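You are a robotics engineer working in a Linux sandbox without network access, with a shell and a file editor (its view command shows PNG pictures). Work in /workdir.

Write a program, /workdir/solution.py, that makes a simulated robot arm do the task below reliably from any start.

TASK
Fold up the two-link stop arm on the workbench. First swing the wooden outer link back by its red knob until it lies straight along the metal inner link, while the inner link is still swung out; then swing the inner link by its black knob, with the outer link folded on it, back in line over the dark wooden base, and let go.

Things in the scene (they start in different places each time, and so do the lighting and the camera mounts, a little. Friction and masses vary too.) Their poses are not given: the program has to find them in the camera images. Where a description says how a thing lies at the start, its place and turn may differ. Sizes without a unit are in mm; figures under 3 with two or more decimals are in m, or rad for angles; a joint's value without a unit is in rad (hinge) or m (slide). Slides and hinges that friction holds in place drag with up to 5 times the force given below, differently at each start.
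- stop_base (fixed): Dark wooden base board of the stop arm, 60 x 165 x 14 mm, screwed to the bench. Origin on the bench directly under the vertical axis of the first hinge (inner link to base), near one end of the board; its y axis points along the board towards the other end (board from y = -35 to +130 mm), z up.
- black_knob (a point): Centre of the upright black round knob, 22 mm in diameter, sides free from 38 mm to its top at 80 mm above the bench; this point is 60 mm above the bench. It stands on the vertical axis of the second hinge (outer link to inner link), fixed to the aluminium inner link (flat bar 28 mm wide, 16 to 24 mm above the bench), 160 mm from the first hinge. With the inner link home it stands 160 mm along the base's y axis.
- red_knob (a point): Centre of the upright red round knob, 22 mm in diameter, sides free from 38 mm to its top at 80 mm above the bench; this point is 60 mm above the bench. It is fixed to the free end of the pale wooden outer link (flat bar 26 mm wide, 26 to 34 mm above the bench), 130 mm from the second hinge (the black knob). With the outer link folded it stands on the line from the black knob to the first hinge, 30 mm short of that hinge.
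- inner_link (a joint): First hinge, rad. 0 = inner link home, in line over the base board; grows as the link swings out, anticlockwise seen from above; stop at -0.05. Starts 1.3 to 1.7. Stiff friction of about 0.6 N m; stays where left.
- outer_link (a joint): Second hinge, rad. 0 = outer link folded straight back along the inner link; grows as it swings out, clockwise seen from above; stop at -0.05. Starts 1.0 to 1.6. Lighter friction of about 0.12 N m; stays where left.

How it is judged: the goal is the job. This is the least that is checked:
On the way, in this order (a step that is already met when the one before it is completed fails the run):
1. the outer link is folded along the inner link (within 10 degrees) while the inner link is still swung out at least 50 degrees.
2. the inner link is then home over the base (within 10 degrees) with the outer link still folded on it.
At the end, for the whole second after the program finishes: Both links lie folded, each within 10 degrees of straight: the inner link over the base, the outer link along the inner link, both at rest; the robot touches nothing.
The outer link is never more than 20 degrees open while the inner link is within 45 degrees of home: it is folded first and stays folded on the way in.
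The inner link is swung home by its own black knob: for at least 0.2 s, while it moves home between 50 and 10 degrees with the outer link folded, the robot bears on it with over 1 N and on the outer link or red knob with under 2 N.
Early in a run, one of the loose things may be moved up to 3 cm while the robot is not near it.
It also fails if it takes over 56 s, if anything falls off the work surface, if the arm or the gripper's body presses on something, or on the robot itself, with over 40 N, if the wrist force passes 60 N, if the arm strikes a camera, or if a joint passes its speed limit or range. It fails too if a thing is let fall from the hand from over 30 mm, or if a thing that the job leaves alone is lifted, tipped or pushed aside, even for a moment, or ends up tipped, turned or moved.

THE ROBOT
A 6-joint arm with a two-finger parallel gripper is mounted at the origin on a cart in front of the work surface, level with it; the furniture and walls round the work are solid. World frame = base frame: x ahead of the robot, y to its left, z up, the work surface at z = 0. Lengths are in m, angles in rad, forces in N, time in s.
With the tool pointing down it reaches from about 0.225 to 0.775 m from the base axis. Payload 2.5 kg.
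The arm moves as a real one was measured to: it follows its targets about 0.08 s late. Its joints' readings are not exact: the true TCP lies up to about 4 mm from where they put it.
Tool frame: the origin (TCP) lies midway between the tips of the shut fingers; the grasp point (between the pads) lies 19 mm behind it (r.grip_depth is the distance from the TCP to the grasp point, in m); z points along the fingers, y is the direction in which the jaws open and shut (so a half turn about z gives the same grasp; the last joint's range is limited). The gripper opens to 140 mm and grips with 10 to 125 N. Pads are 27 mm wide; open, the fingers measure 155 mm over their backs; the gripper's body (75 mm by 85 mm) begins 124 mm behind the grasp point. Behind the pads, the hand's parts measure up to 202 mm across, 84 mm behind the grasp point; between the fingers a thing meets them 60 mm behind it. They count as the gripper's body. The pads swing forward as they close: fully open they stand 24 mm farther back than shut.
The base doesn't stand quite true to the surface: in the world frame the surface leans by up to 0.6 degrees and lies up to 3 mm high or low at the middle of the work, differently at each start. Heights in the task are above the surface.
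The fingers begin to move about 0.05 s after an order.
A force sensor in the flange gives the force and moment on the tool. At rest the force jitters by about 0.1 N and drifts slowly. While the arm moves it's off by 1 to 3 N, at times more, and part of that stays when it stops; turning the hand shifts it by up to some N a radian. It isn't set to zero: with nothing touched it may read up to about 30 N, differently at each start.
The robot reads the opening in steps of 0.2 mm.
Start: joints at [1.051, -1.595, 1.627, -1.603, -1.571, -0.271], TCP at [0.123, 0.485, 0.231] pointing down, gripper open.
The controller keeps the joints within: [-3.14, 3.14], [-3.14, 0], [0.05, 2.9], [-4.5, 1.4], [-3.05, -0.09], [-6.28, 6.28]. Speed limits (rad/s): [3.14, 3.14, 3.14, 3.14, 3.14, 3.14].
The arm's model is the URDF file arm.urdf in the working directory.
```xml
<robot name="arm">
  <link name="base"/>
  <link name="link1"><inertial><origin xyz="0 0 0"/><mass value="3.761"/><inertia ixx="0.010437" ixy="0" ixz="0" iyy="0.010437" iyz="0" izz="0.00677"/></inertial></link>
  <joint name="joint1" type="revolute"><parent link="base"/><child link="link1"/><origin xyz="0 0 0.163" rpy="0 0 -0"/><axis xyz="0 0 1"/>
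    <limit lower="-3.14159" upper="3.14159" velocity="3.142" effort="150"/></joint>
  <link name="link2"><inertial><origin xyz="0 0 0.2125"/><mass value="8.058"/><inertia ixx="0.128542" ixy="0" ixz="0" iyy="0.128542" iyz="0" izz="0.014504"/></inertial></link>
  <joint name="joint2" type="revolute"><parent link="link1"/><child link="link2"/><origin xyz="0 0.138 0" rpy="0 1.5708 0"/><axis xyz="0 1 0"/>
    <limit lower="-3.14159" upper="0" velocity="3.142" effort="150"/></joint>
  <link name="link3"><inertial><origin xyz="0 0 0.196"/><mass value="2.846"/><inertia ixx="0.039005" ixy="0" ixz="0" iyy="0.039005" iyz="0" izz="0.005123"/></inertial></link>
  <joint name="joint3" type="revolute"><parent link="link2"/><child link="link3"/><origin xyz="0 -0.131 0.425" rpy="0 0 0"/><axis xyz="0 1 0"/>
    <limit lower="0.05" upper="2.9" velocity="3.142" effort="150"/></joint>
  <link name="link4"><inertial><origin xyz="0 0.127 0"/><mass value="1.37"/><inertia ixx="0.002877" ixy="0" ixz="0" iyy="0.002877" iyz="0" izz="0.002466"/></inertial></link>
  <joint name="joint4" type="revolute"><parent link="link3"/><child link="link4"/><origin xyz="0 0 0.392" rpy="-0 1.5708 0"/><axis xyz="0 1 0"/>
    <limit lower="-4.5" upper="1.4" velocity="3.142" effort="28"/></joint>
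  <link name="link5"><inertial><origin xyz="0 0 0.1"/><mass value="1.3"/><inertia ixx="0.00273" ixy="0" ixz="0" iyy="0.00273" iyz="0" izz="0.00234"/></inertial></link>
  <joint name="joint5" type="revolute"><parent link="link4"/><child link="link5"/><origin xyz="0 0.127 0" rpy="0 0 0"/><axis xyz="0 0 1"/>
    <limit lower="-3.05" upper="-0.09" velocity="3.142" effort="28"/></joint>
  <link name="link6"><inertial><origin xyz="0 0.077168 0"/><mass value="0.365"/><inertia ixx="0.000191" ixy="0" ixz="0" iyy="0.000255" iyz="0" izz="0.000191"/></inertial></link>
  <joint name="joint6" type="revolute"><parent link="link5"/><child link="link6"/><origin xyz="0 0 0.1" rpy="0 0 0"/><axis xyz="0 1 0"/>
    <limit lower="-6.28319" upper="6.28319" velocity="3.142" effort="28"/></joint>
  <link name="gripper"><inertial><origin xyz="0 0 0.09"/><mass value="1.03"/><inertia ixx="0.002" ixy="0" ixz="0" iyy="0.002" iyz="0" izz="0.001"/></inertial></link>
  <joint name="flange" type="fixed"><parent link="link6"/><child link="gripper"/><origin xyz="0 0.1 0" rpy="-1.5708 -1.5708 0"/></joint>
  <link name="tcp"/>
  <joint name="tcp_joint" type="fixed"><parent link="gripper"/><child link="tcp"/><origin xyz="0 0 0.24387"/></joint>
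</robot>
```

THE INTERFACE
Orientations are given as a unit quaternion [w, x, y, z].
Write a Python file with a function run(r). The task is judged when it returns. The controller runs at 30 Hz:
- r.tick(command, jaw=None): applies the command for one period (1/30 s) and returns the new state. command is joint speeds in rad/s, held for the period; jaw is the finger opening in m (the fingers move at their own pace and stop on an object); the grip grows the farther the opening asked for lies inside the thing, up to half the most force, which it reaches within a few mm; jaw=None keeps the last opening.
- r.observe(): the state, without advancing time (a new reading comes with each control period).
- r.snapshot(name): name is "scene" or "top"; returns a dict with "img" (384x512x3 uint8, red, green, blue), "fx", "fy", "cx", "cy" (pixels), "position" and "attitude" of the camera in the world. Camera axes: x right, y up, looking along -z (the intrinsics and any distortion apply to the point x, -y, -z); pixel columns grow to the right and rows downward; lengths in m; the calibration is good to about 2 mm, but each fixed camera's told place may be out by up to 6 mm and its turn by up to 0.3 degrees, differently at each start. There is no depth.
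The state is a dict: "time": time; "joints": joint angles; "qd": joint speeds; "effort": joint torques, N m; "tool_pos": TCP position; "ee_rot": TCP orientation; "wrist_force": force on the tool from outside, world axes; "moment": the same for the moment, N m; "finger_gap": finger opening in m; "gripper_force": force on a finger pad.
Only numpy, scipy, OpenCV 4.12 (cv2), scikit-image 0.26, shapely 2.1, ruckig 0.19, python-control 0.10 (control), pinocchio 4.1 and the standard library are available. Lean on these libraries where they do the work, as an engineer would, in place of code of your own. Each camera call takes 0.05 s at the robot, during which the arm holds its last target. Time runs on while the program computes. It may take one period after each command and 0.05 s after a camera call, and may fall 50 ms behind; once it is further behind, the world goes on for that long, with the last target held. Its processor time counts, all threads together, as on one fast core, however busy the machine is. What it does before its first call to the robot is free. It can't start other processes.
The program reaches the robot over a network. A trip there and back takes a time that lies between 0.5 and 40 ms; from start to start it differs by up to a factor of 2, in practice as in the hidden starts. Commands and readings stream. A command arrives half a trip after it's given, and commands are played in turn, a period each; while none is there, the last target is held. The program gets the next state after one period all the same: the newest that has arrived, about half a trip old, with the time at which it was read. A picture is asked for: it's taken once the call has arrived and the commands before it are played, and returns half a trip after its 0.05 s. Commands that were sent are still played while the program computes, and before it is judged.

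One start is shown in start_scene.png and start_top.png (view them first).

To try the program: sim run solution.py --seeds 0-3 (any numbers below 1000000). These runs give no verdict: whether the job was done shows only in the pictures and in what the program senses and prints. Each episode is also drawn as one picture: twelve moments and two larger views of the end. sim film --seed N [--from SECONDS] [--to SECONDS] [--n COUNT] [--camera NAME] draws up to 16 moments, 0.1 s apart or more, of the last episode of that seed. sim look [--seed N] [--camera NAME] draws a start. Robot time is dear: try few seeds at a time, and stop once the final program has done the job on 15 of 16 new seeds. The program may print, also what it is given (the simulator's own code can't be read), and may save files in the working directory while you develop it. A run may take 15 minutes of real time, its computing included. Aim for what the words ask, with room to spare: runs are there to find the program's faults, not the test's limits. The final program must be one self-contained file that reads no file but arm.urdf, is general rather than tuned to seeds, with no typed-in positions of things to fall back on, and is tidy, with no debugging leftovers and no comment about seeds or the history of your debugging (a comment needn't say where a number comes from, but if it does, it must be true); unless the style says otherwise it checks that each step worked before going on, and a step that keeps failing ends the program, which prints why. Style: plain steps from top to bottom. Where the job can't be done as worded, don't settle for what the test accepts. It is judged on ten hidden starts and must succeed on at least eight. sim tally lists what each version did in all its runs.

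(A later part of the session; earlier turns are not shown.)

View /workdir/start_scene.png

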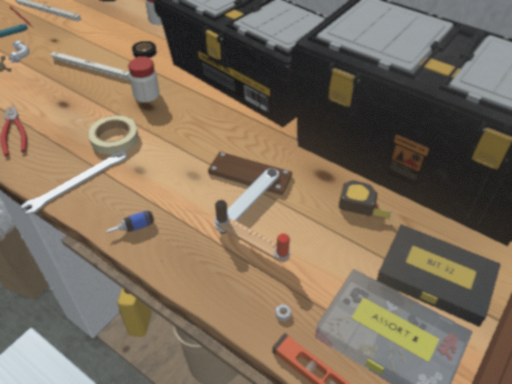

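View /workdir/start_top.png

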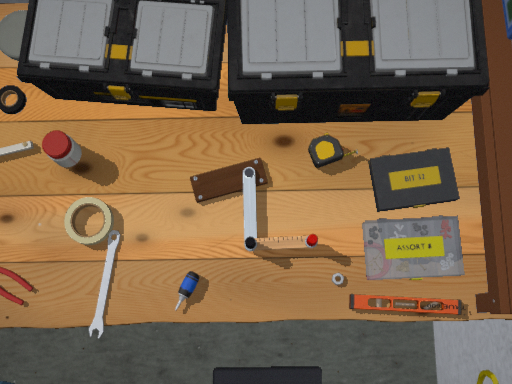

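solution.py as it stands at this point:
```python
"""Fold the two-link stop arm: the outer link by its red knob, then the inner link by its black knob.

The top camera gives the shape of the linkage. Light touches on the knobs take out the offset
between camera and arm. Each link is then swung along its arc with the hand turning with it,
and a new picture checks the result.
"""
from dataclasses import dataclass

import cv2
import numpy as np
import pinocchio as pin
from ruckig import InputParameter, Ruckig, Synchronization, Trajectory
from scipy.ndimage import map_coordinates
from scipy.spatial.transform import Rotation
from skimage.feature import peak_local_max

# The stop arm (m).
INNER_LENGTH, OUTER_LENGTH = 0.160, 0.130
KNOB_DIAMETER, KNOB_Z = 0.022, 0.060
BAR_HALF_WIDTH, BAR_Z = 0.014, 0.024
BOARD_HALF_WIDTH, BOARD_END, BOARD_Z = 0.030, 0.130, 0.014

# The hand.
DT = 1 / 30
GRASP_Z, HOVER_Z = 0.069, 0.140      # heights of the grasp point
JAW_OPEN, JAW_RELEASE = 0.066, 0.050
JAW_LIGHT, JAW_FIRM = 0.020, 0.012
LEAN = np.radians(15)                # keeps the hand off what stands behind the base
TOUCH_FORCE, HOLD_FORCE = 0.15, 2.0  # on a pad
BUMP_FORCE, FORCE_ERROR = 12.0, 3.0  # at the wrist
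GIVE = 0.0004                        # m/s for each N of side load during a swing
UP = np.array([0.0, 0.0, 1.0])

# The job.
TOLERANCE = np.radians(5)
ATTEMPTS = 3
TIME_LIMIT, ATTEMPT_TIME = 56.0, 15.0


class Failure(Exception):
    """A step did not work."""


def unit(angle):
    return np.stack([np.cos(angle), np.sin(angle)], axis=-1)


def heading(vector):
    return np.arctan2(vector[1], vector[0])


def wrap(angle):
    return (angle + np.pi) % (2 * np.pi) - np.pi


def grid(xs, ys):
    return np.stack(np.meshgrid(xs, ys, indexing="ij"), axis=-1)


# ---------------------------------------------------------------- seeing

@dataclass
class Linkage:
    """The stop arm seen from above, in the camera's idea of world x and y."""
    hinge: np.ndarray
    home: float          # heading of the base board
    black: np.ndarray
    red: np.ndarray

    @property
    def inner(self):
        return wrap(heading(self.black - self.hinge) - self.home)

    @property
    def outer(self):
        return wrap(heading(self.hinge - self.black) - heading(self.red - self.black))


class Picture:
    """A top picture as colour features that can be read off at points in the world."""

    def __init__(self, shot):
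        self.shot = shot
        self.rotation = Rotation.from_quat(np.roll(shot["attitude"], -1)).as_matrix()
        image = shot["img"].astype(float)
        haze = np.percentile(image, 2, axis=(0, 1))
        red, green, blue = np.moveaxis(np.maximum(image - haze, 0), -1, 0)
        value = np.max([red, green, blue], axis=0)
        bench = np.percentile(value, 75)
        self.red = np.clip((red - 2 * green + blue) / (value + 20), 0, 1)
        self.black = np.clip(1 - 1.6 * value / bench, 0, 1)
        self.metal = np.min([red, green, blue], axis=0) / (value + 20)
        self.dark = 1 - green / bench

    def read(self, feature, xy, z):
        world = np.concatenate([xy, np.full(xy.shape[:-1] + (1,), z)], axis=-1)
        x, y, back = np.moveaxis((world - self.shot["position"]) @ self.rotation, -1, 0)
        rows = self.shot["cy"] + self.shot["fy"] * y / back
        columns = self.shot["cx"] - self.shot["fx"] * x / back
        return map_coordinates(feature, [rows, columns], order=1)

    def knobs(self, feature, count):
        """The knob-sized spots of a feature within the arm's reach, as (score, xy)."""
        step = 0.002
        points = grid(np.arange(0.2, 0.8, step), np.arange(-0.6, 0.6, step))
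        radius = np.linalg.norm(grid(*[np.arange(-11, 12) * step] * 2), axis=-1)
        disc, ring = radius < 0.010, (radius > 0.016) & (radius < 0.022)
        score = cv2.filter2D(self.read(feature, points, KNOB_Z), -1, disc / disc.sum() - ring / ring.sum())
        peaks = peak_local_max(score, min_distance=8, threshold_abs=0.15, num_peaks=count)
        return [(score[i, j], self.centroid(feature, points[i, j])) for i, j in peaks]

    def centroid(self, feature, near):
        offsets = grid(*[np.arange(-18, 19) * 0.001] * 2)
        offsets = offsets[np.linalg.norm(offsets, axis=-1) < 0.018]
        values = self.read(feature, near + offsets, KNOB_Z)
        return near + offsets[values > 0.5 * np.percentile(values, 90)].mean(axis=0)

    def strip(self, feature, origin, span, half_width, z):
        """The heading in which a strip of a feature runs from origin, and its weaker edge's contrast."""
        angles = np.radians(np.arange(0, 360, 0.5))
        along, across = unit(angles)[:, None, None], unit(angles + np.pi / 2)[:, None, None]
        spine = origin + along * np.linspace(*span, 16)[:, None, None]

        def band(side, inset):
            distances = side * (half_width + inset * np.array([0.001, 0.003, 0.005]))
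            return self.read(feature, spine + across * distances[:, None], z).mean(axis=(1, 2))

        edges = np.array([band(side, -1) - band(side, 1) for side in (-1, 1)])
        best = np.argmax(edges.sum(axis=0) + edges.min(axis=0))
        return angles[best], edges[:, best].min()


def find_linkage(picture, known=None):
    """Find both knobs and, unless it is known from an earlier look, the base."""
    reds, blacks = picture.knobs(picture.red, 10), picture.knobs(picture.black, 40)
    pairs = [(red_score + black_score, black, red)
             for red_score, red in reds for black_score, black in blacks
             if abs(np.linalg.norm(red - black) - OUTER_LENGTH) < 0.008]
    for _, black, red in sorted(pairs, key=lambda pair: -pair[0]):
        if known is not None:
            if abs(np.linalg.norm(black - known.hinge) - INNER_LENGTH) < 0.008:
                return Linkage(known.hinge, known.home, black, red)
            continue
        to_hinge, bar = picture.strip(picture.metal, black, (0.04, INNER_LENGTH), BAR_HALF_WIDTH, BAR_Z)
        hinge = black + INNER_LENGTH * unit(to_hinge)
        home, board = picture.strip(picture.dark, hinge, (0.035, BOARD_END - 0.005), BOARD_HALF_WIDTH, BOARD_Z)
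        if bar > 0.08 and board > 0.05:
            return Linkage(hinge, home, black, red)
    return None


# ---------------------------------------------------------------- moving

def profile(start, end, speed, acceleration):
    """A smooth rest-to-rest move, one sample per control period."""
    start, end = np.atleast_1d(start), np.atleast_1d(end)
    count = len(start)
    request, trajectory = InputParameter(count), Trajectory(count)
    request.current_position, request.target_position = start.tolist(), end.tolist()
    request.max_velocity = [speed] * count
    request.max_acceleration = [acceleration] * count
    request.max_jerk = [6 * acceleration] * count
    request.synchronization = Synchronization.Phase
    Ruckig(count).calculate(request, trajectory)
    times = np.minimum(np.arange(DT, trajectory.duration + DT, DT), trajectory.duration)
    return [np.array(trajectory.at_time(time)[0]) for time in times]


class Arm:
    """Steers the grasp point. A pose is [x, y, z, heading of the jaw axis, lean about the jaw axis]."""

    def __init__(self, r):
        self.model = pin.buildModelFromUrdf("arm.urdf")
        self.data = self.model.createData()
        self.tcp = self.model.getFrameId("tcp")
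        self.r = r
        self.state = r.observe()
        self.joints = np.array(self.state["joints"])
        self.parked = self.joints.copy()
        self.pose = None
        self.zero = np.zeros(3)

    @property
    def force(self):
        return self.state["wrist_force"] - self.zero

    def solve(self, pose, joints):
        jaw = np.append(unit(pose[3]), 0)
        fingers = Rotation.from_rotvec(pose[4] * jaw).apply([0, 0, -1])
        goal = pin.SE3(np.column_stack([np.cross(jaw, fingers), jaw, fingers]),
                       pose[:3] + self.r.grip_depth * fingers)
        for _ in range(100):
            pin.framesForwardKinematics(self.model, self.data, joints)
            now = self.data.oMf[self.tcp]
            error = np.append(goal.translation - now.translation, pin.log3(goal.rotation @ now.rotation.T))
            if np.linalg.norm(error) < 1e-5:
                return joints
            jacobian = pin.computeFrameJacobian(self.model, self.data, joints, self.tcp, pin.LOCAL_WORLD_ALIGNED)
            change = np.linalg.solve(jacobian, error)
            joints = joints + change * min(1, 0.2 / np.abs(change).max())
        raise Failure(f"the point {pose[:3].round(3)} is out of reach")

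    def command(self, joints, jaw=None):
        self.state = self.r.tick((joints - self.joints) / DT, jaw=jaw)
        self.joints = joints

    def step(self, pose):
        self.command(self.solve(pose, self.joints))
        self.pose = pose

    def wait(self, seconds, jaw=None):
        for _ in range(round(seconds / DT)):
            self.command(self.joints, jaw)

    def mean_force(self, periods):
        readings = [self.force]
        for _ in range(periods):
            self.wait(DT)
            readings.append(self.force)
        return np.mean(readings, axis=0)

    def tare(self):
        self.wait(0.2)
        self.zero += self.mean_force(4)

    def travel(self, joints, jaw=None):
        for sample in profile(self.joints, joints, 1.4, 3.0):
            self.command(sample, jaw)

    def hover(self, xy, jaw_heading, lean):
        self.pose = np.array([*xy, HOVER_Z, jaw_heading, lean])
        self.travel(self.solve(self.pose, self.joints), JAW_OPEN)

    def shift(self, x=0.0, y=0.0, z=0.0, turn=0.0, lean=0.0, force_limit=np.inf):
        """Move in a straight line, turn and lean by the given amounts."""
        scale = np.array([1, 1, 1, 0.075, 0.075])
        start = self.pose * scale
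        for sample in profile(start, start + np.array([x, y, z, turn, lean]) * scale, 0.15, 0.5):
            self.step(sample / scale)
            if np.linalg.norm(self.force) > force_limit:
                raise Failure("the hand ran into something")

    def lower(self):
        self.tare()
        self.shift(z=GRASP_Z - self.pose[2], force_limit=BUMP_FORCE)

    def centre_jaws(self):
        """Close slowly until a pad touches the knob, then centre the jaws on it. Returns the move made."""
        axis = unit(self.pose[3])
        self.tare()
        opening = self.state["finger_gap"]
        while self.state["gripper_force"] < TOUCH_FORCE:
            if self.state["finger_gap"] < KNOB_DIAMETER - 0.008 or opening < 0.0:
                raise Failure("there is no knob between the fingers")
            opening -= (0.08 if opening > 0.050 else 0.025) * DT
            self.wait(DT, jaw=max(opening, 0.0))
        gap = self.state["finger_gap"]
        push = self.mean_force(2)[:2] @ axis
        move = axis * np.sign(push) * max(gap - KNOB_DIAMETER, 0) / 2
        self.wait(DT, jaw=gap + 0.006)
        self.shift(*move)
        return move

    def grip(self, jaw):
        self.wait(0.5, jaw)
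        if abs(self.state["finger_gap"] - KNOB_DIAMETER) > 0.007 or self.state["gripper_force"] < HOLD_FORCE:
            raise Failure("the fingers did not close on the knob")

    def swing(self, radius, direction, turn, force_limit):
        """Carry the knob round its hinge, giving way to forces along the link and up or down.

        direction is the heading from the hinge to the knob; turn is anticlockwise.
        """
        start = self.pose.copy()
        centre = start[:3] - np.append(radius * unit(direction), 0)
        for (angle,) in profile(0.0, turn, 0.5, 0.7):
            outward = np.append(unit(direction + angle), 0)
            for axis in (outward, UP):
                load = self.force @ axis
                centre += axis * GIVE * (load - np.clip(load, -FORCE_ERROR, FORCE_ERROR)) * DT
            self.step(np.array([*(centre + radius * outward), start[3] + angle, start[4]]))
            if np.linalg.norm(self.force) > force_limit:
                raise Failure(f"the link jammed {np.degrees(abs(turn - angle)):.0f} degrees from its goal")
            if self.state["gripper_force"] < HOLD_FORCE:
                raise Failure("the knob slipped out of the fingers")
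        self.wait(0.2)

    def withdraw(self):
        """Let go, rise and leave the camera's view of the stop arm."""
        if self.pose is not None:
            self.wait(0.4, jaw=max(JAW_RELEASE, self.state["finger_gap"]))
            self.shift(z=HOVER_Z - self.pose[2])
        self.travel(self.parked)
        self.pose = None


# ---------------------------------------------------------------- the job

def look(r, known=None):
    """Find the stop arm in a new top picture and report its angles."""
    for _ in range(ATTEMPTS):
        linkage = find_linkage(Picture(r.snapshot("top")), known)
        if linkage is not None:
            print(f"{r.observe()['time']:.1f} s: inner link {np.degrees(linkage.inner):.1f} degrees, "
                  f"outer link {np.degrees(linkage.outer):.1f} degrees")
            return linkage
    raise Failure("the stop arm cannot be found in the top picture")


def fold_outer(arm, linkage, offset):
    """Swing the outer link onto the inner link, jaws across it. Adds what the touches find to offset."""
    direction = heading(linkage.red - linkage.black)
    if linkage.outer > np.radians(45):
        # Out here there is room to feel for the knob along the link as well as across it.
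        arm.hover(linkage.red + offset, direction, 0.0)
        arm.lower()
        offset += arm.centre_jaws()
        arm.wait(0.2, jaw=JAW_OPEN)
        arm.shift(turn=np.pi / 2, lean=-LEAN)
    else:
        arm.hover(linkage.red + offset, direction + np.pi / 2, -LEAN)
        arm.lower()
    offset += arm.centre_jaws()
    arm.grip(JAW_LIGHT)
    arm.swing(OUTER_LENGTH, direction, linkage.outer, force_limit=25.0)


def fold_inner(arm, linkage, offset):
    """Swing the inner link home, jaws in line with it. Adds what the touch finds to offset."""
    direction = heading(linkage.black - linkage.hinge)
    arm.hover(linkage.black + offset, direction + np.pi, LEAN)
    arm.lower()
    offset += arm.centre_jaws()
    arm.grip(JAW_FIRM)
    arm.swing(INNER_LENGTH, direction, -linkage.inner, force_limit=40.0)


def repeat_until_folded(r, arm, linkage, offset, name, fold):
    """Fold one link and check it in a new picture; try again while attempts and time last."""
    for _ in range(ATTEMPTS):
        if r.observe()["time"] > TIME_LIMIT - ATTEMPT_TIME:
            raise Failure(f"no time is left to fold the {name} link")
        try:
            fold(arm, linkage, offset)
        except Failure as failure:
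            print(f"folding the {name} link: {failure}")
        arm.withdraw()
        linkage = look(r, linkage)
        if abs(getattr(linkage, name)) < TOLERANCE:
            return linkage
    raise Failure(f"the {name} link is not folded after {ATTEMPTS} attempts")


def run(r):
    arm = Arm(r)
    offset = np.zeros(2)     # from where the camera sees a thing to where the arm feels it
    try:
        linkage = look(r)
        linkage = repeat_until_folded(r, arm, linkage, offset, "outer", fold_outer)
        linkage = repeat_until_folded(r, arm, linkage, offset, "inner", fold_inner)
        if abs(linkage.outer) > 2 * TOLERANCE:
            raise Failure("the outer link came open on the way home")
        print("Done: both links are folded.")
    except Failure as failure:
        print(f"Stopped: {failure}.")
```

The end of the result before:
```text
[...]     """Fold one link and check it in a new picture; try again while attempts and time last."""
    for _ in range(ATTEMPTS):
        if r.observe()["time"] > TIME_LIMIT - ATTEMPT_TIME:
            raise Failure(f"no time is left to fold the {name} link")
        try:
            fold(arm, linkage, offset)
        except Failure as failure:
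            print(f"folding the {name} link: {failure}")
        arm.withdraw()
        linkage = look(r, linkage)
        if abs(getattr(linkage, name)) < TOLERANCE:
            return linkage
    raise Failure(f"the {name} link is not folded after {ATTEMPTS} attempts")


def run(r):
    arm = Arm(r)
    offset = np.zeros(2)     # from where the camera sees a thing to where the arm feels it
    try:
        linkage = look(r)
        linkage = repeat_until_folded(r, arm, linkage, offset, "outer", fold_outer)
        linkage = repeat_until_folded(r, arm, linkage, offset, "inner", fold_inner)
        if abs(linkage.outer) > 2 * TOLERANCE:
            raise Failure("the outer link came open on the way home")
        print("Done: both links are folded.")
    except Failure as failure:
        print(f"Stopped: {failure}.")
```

```bash
cd /workdir; python3 - <<'E'
import numpy as np, solution as S
class R:
    grip_depth=.0188
    def observe(s): return {'joints':[1.051,-1.595,1.627,-1.603,-1.571,-0.271]}
a=S.Arm(R())
for h,home in(((.707,.165),74.5),((.72,.18),68),((.72,.18),90),((.53,-.05),70),((.53,.17),133)):
    home=np.radians(home);p=np.array(h)+.16*S.unit(home)
    for z in(.069,.14):
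        try: print(p.round(3),z,a.solve(np.array([*p,z,home+np.pi,S.LEAN]),a.joints).round(2))
        except S.Failure as e: print(e)
E
sim run solution.py --seeds 58,84,77
```

```text
[0.75  0.319] 0.069 [ 0.29 -0.88  1.21 -2.13 -1.71  0.55]
[0.75  0.319] 0.14 [ 0.29 -0.93  1.11 -1.97 -1.71  0.55]
[0.78  0.328] 0.069 [ 0.3  -0.79  1.05 -2.04 -1.74  0.67]
[0.78  0.328] 0.14 [ 0.3  -0.82  0.92 -1.88 -1.74  0.67]
[0.72 0.34] 0.069 [ 0.3  -0.94  1.33 -2.21 -1.65  0.29]
[0.72 0.34] 0.14 [ 0.3  -1.    1.23 -2.06 -1.65  0.29]
[0.585 0.1  ] 0.069 [-0.01 -1.37  1.97 -2.42 -1.66  0.33]
[0.585 0.1  ] 0.14 [-0.01 -1.46  1.87 -2.23 -1.66  0.33]
[0.421 0.287] 0.069 [ 0.25 -1.6   2.22 -2.42 -1.45 -0.49]
[0.421 0.287] 0.14 [ 0.25 -1.7   2.1  -2.2  -1.45 -0.49]
seed 58: ran (29.42 s, 0.06 s of it while the program computed)
  peaks (forces smoothed over 0.04 s; joint_speed as a share of its limit): {'wrist_N': 8.24, 'joint_speed': 0.57}
  printed:
    0.1 s: inner link 92.5 degrees, outer link 61.9 degrees
    15.8 s: inner link 92.5 degrees, outer link 0.3 degrees
    28.1 s: inner link 0.7 degrees, outer link 0.1 degrees
    Done: both links are folded.
seed 84: ran (30.29 s, 0.06 s of it while the program computed)
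  peaks (forces smoothed over 0.04 s; joint_speed as a share of its limit): {'wrist_N': 8.73, 'joint_speed': 0.59}
  printed:
    0.1 s: inner link 78.5 degrees, outer link 82.1 degrees
    16.9 s: inner link 78.5 degrees, outer link 0.6 degrees
    29.0 s: inner link 0.3 degrees, outer link 0.1 degrees
    Done: both links are folded.
seed 77: ran (29.76 s)
  peaks (forces smoothed over 0.04 s; joint_speed as a share of its limit): {'wrist_N': 9.43, 'joint_speed': 0.55}
  printed:
    0.1 s: inner link 81.0 degrees, outer link 70.5 degrees
    16.4 s: inner link 81.0 degrees, outer link 0.1 degrees
    28.4 s: inner link 0.7 degrees, outer link -0.3 degrees
    Done: both links are folded.
seed 58 drawn, picture: /workdir/pics/film_14_58.png
seed 77 drawn, picture: /workdir/pics/film_14_77.png
seed 84 drawn, picture: /workdir/pics/film_14_84.png
3 run
```

View /workdir/pics/film_14_58.png

View /workdir/pics/film_14_84.png

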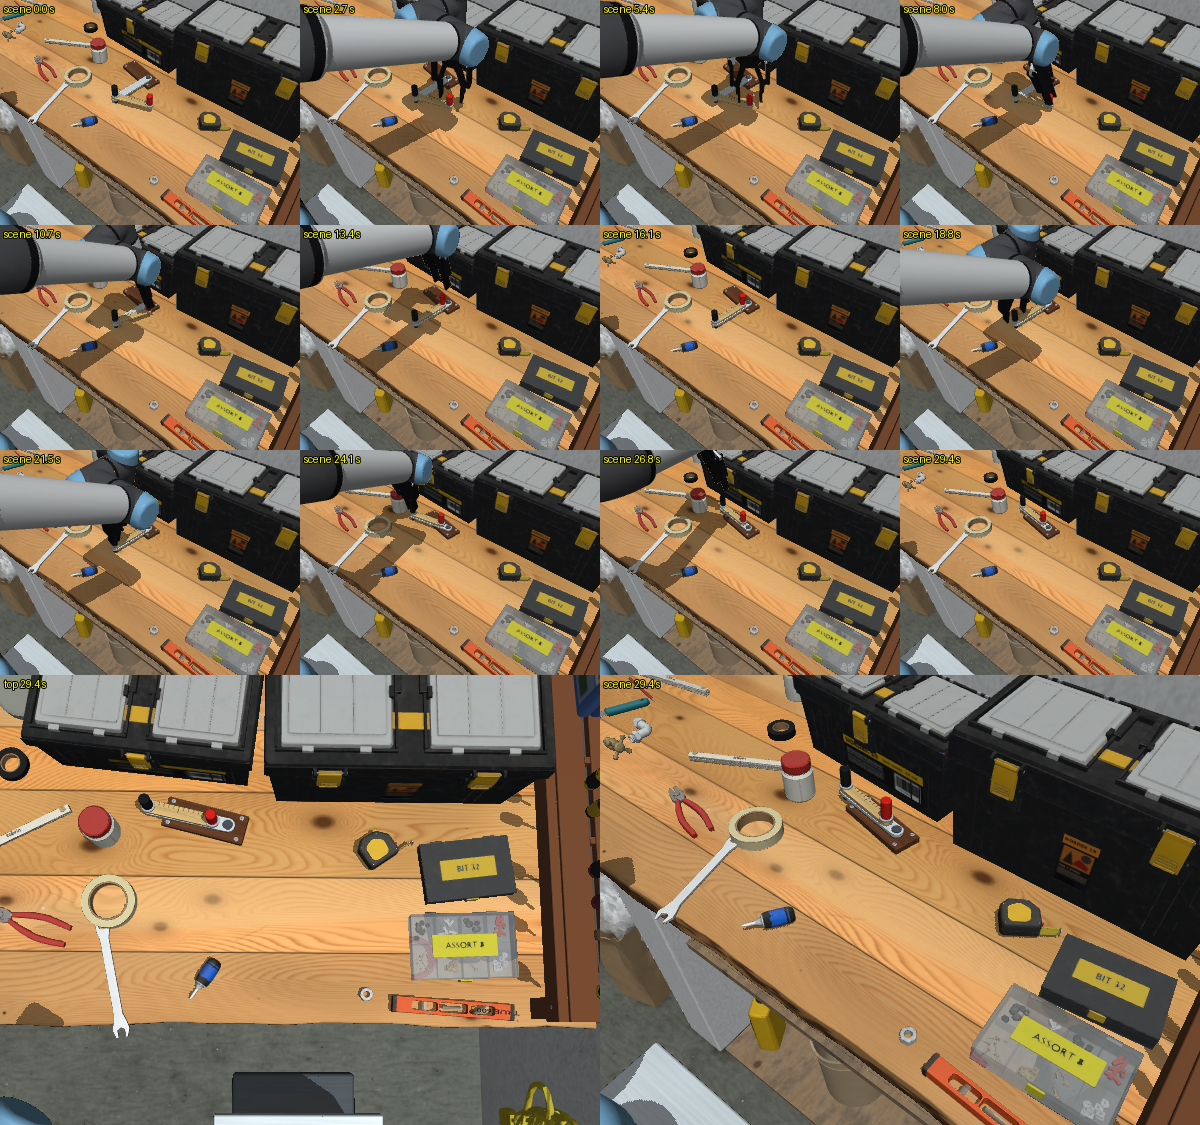

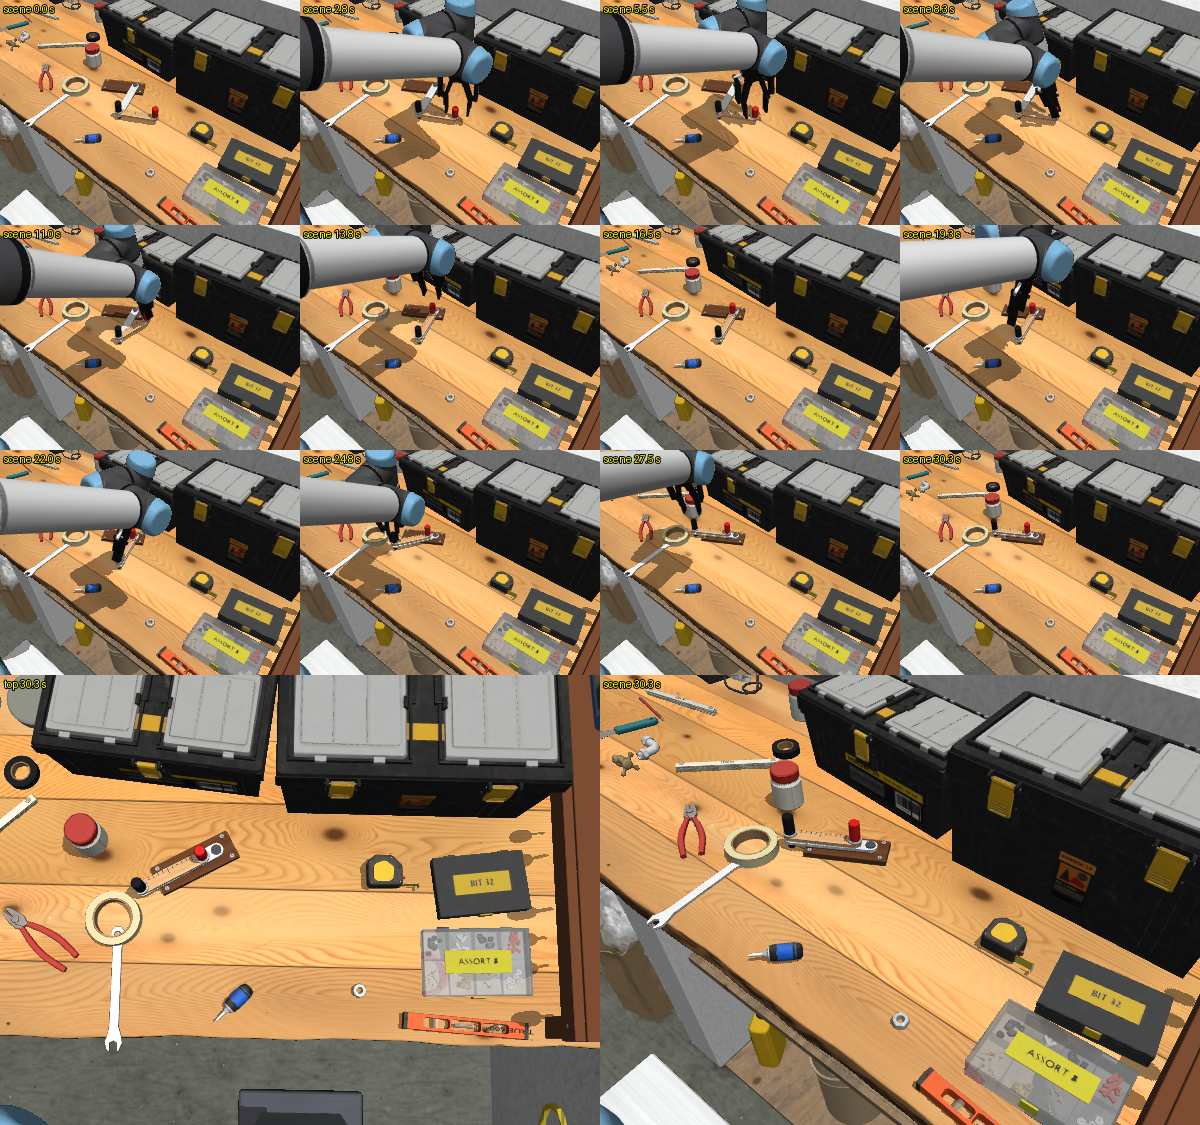

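```bash
cd /workdir; sed -i 's/GRASP_Z, HOVER_Z = 0.069, 0.140/GRASP_Z, HOVER_Z = 0.069, 0.165/' solution.py; sim run solution.py --seeds 1000-1007
```

```text
seed 1000: ran (30.8 s)
  peaks (forces smoothed over 0.04 s; joint_speed as a share of its limit): {'wrist_N': 7.76, 'joint_speed': 0.59}
  printed:
    0.1 s: inner link 86.5 degrees, outer link 63.5 degrees
    16.7 s: inner link 86.5 degrees, outer link 0.6 degrees
    29.5 s: inner link -0.0 degrees, outer link -0.1 degrees
    Done: both links are folded.
seed 1001: ran (30.47 s, 0.11 s of it while the program computed)
  peaks (forces smoothed over 0.04 s; joint_speed as a share of its limit): {'wrist_N': 7.69, 'joint_speed': 0.61}
  printed:
    0.1 s: inner link 75.0 degrees, outer link 63.6 degrees
    16.6 s: inner link 75.0 degrees, outer link 1.2 degrees
    29.2 s: inner link 0.2 degrees, outer link 0.2 degrees
    Done: both links are folded.
seed 1002: ran (30.44 s, 0.07 s of it while the program computed)
  peaks (forces smoothed over 0.04 s; joint_speed as a share of its limit): {'wrist_N': 9.72, 'joint_speed': 0.55}
  printed:
    0.1 s: inner link 81.5 degrees, outer link 76.0 degrees
    16.6 s: inner link 81.5 degrees, outer link 0.0 degrees
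    29.1 s: inner link 0.1 degrees, outer link -0.5 degrees
    Done: both links are folded.
seed 1003: ran (32.11 s)
  peaks (forces smoothed over 0.04 s; joint_speed as a share of its limit): {'wrist_N': 8.72, 'joint_speed': 0.6}
  printed:
    0.1 s: inner link 92.0 degrees, outer link 82.2 degrees
    17.7 s: inner link 92.0 degrees, outer link 0.3 degrees
    30.8 s: inner link -0.5 degrees, outer link -0.8 degrees
    Done: both links are folded.
seed 1004: ran (31.51 s)
  peaks (forces smoothed over 0.04 s; joint_speed as a share of its limit): {'wrist_N': 10.44, 'joint_speed': 0.57}
  printed:
    0.1 s: inner link 87.5 degrees, outer link 85.0 degrees
    17.3 s: inner link 87.5 degrees, outer link 0.9 degrees
    30.2 s: inner link 0.3 degrees, outer link 0.4 degrees
    Done: both links are folded.
seed 1005: ran (32.1 s, 0.07 s of it while the program computed)
  peaks (forces smoothed over 0.04 s; joint_speed as a share of its limit): {'wrist_N': 11.0, 'joint_speed': 0.6}
  printed:
    0.1 s: inner link 92.0 degrees, outer link 87.6 degrees
    17.6 s: inner link 91.9 degrees, outer link 3.1 degrees
    30.8 s: inner link 1.6 degrees, outer link 1.9 degrees
    Done: both links are folded.
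seed 1006: ran (31.07 s)
  peaks (forces smoothed over 0.04 s; joint_speed as a share of its limit): {'wrist_N': 10.94, 'joint_speed': 0.59}
  printed:
    0.1 s: inner link 93.0 degrees, outer link 68.9 degrees
    16.9 s: inner link 93.0 degrees, outer link -0.0 degrees
    29.8 s: inner link -0.3 degrees, outer link -1.3 degrees
    Done: both links are folded.
seed 1007: ran (31.27 s, 0.1 s of it while the program computed)
  peaks (forces smoothed over 0.04 s; joint_speed as a share of its limit): {'wrist_N': 9.27, 'joint_speed': 0.55}
  printed:
    0.2 s: inner link 87.0 degrees, outer link 87.6 degrees
    17.4 s: inner link 87.0 degrees, outer link 0.2 degrees
    30.0 s: inner link 0.4 degrees, outer link 0.2 degrees
    Done: both links are folded.
seed 1000 drawn, picture: /workdir/pics/film_22_1000.png
seed 1001 drawn, picture: /workdir/pics/film_22_1001.png
seed 1002 drawn, picture: /workdir/pics/film_22_1002.png
seed 1003 drawn, picture: /workdir/pics/film_22_1003.png
seed 1004 drawn, picture: /workdir/pics/film_22_1004.png
seed 1005 drawn, picture: /workdir/pics/film_22_1005.png
seed 1006 drawn, picture: /workdir/pics/film_22_1006.png
seed 1007 drawn, picture: /workdir/pics/film_22_1007.png
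8 run
```

```bash
cd /workdir; sim run solution.py --seeds 1008-1015 | grep -v drawn; for s in $(seq 1000 1015); do p=$(sim film --seed $s --camera top --n 2 | awk '{print $2}'); cp $p /tmp/se_$s.png; done; python3 -c "import cv2;print(cv2.imread('/tmp/se_1000.png').shape)"
```

View /tmp/se_1005.png

```text
seed 1008: ran (32.69 s, 0.09 s of it while the program computed)
  peaks (forces smoothed over 0.04 s; joint_speed as a share of its limit): {'wrist_N': 10.22, 'joint_speed': 0.62}
  printed:
    0.1 s: inner link 96.5 degrees, outer link 86.0 degrees
    17.8 s: inner link 96.5 degrees, outer link 0.7 degrees
    31.4 s: inner link 0.2 degrees, outer link -0.2 degrees
    Done: both links are folded.
seed 1009: ran (32.12 s, 0.05 s of it while the program computed)
  peaks (forces smoothed over 0.04 s; joint_speed as a share of its limit): {'wrist_N': 9.06, 'joint_speed': 0.62}
  printed:
    0.1 s: inner link 93.0 degrees, outer link 77.3 degrees
    17.4 s: inner link 93.0 degrees, outer link 0.9 degrees
    30.8 s: inner link 0.1 degrees, outer link -0.3 degrees
    Done: both links are folded.
seed 1010: ran (32.15 s, 0.05 s of it while the program computed)
  peaks (forces smoothed over 0.04 s; joint_speed as a share of its limit): {'wrist_N': 8.91, 'joint_speed': 0.61}
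  printed:
    0.1 s: inner link 93.0 degrees, outer link 81.8 degrees
    17.7 s: inner link 93.1 degrees, outer link 1.2 degrees
    30.8 s: inner link 0.5 degrees, outer link -1.3 degrees
    Done: both links are folded.
seed 1011: ran (29.67 s, 0.07 s of it while the program computed)
  peaks (forces smoothed over 0.04 s; joint_speed as a share of its limit): {'wrist_N': 9.02, 'joint_speed': 0.56}
  printed:
    0.1 s: inner link 77.0 degrees, outer link 70.9 degrees
    16.2 s: inner link 77.0 degrees, outer link -0.1 degrees
    28.4 s: inner link -0.0 degrees, outer link -0.7 degrees
    Done: both links are folded.
seed 1012: ran (31.02 s, 0.05 s of it while the program computed)
  peaks (forces smoothed over 0.04 s; joint_speed as a share of its limit): {'wrist_N': 12.07, 'joint_speed': 0.56}
  printed:
    0.1 s: inner link 85.5 degrees, outer link 80.3 degrees
    17.0 s: inner link 85.6 degrees, outer link -0.0 degrees
    29.7 s: inner link -0.2 degrees, outer link -0.4 degrees
    Done: both links are folded.
seed 1013: ran (31.67 s, 0.07 s of it while the program computed)
  peaks (forces smoothed over 0.04 s; joint_speed as a share of its limit): {'wrist_N': 8.14, 'joint_speed': 0.63}
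  printed:
    0.1 s: inner link 90.0 degrees, outer link 65.5 degrees
    17.2 s: inner link 90.0 degrees, outer link 0.8 degrees
    30.4 s: inner link 0.2 degrees, outer link 0.2 degrees
    Done: both links are folded.
seed 1014: ran (31.65 s, 0.08 s of it while the program computed)
  peaks (forces smoothed over 0.04 s; joint_speed as a share of its limit): {'wrist_N': 7.06, 'joint_speed': 0.64}
  printed:
    0.1 s: inner link 86.5 degrees, outer link 65.3 degrees
    17.2 s: inner link 86.6 degrees, outer link 0.2 degrees
    30.3 s: inner link -0.4 degrees, outer link -0.7 degrees
    Done: both links are folded.
seed 1015: ran (30.14 s, 0.12 s of it while the program computed)
  peaks (forces smoothed over 0.04 s; joint_speed as a share of its limit): {'wrist_N': 9.84, 'joint_speed': 0.6}
  printed:
    0.1 s: inner link 77.0 degrees, outer link 61.6 degrees
    16.5 s: inner link 76.9 degrees, outer link 0.8 degrees
    28.8 s: inner link -1.1 degrees, outer link -1.1 degrees
    Done: both links are folded.
8 run
(450, 1200, 3)
```

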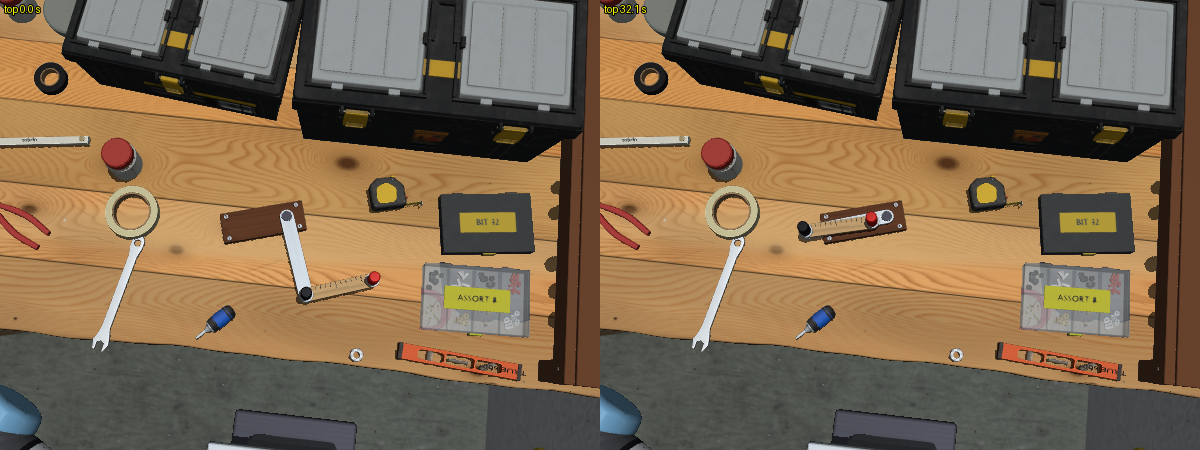

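```bash
cd /workdir; python3 - <<'E'
import cv2,numpy as np
o=[]
for s in range(1000,1016):
    im=cv2.imread(f'/tmp/se_{s}.png');a,b=im[:,:600],im[:,600:].copy()
    m=(np.abs(a.astype(int)-b).max(2)>25).astype('u1')
    cs,_=cv2.findContours(cv2.dilate(m,np.ones((5,5))),cv2.RETR_EXTERNAL,cv2.CHAIN_APPROX_NONE)
    cv2.drawContours(b,cs,-1,(255,255,0),1);o.append(cv2.resize(b,(500,375),interpolation=cv2.INTER_AREA))
cv2.imwrite('pics/diff.png',np.vstack([np.hstack(o[i:i+4]) for i in range(0,16,4)]))
E
sim tally; grep -n -i "dbg\|seed\|pickle\|LOG\b" solution.py
```

View /workdir/pics/diff.png

```text
version 1, capture.py: 6 runs, on seeds 0-5; peak wrist force 0 N, highest fall 0 mm, largest shift of a thing to be left alone 3 mm
version 2, solution.py: 1 runs, on seeds 2; peak wrist force 15 N, highest fall 0 mm, largest shift of a thing to be left alone 0 mm
version 3, solution.py: 4 runs, on seeds 13,15,26,32; peak wrist force 12 N, highest fall 0 mm, largest shift of a thing to be left alone 1 mm
version 4, solution.py: 3 runs, on seeds 58,77,84; peak wrist force 9 N, highest fall 0 mm, largest shift of a thing to be left alone 1 mm
version 5, solution.py as it stands: 16 runs, on seeds 1000-1015; peak wrist force 12 N, highest fall 0 mm, largest shift of a thing to be left alone 1 mm
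```

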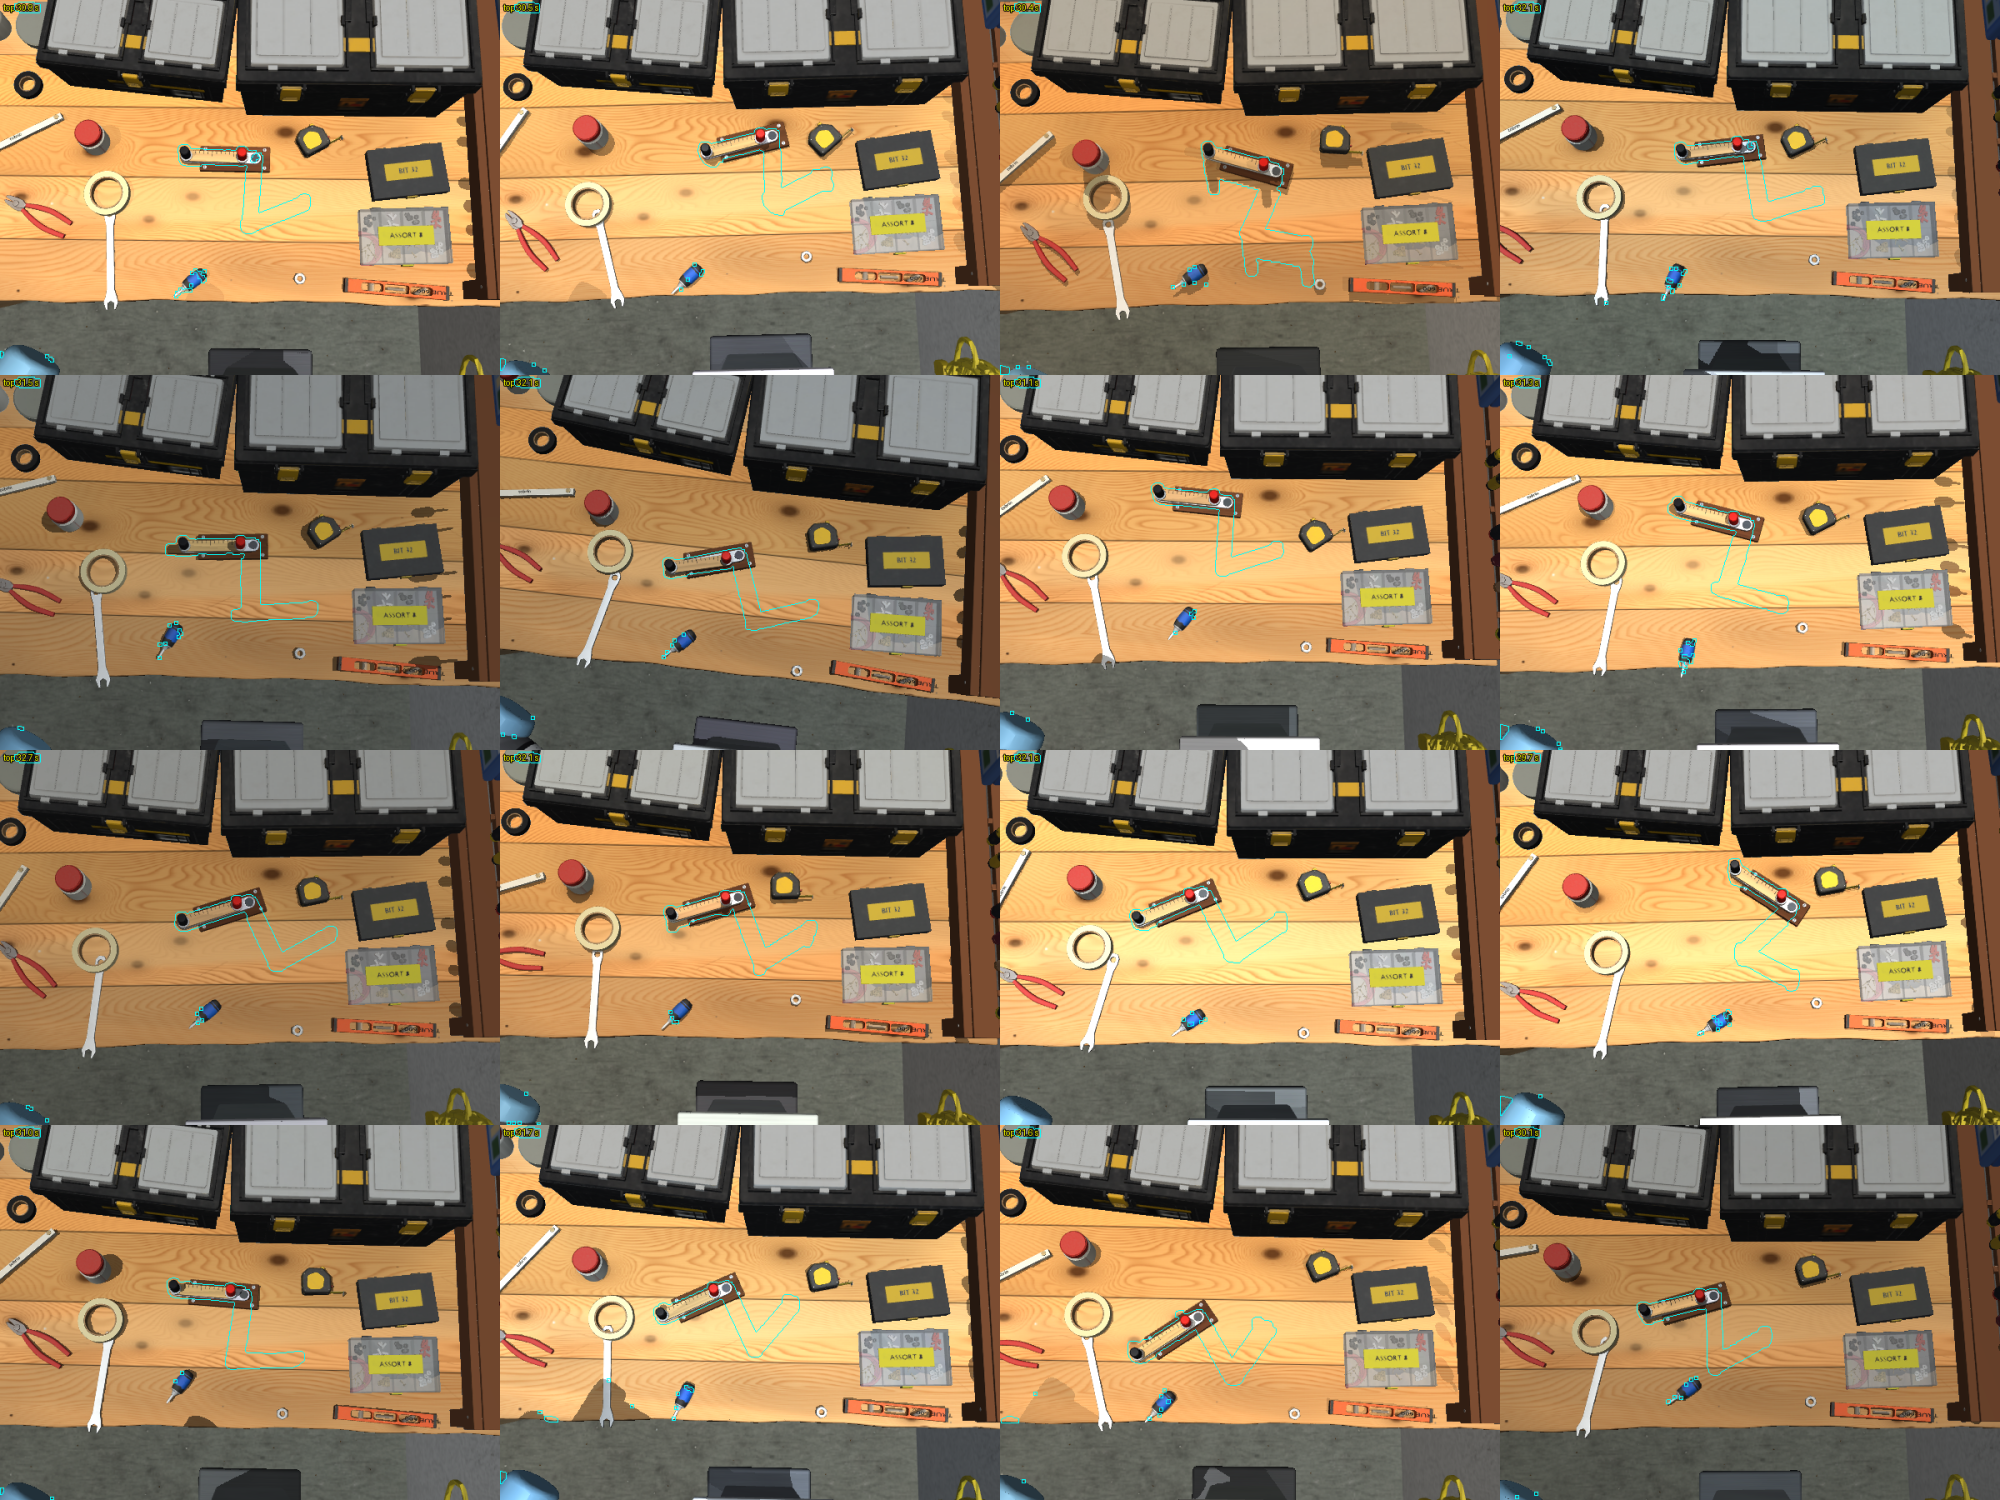

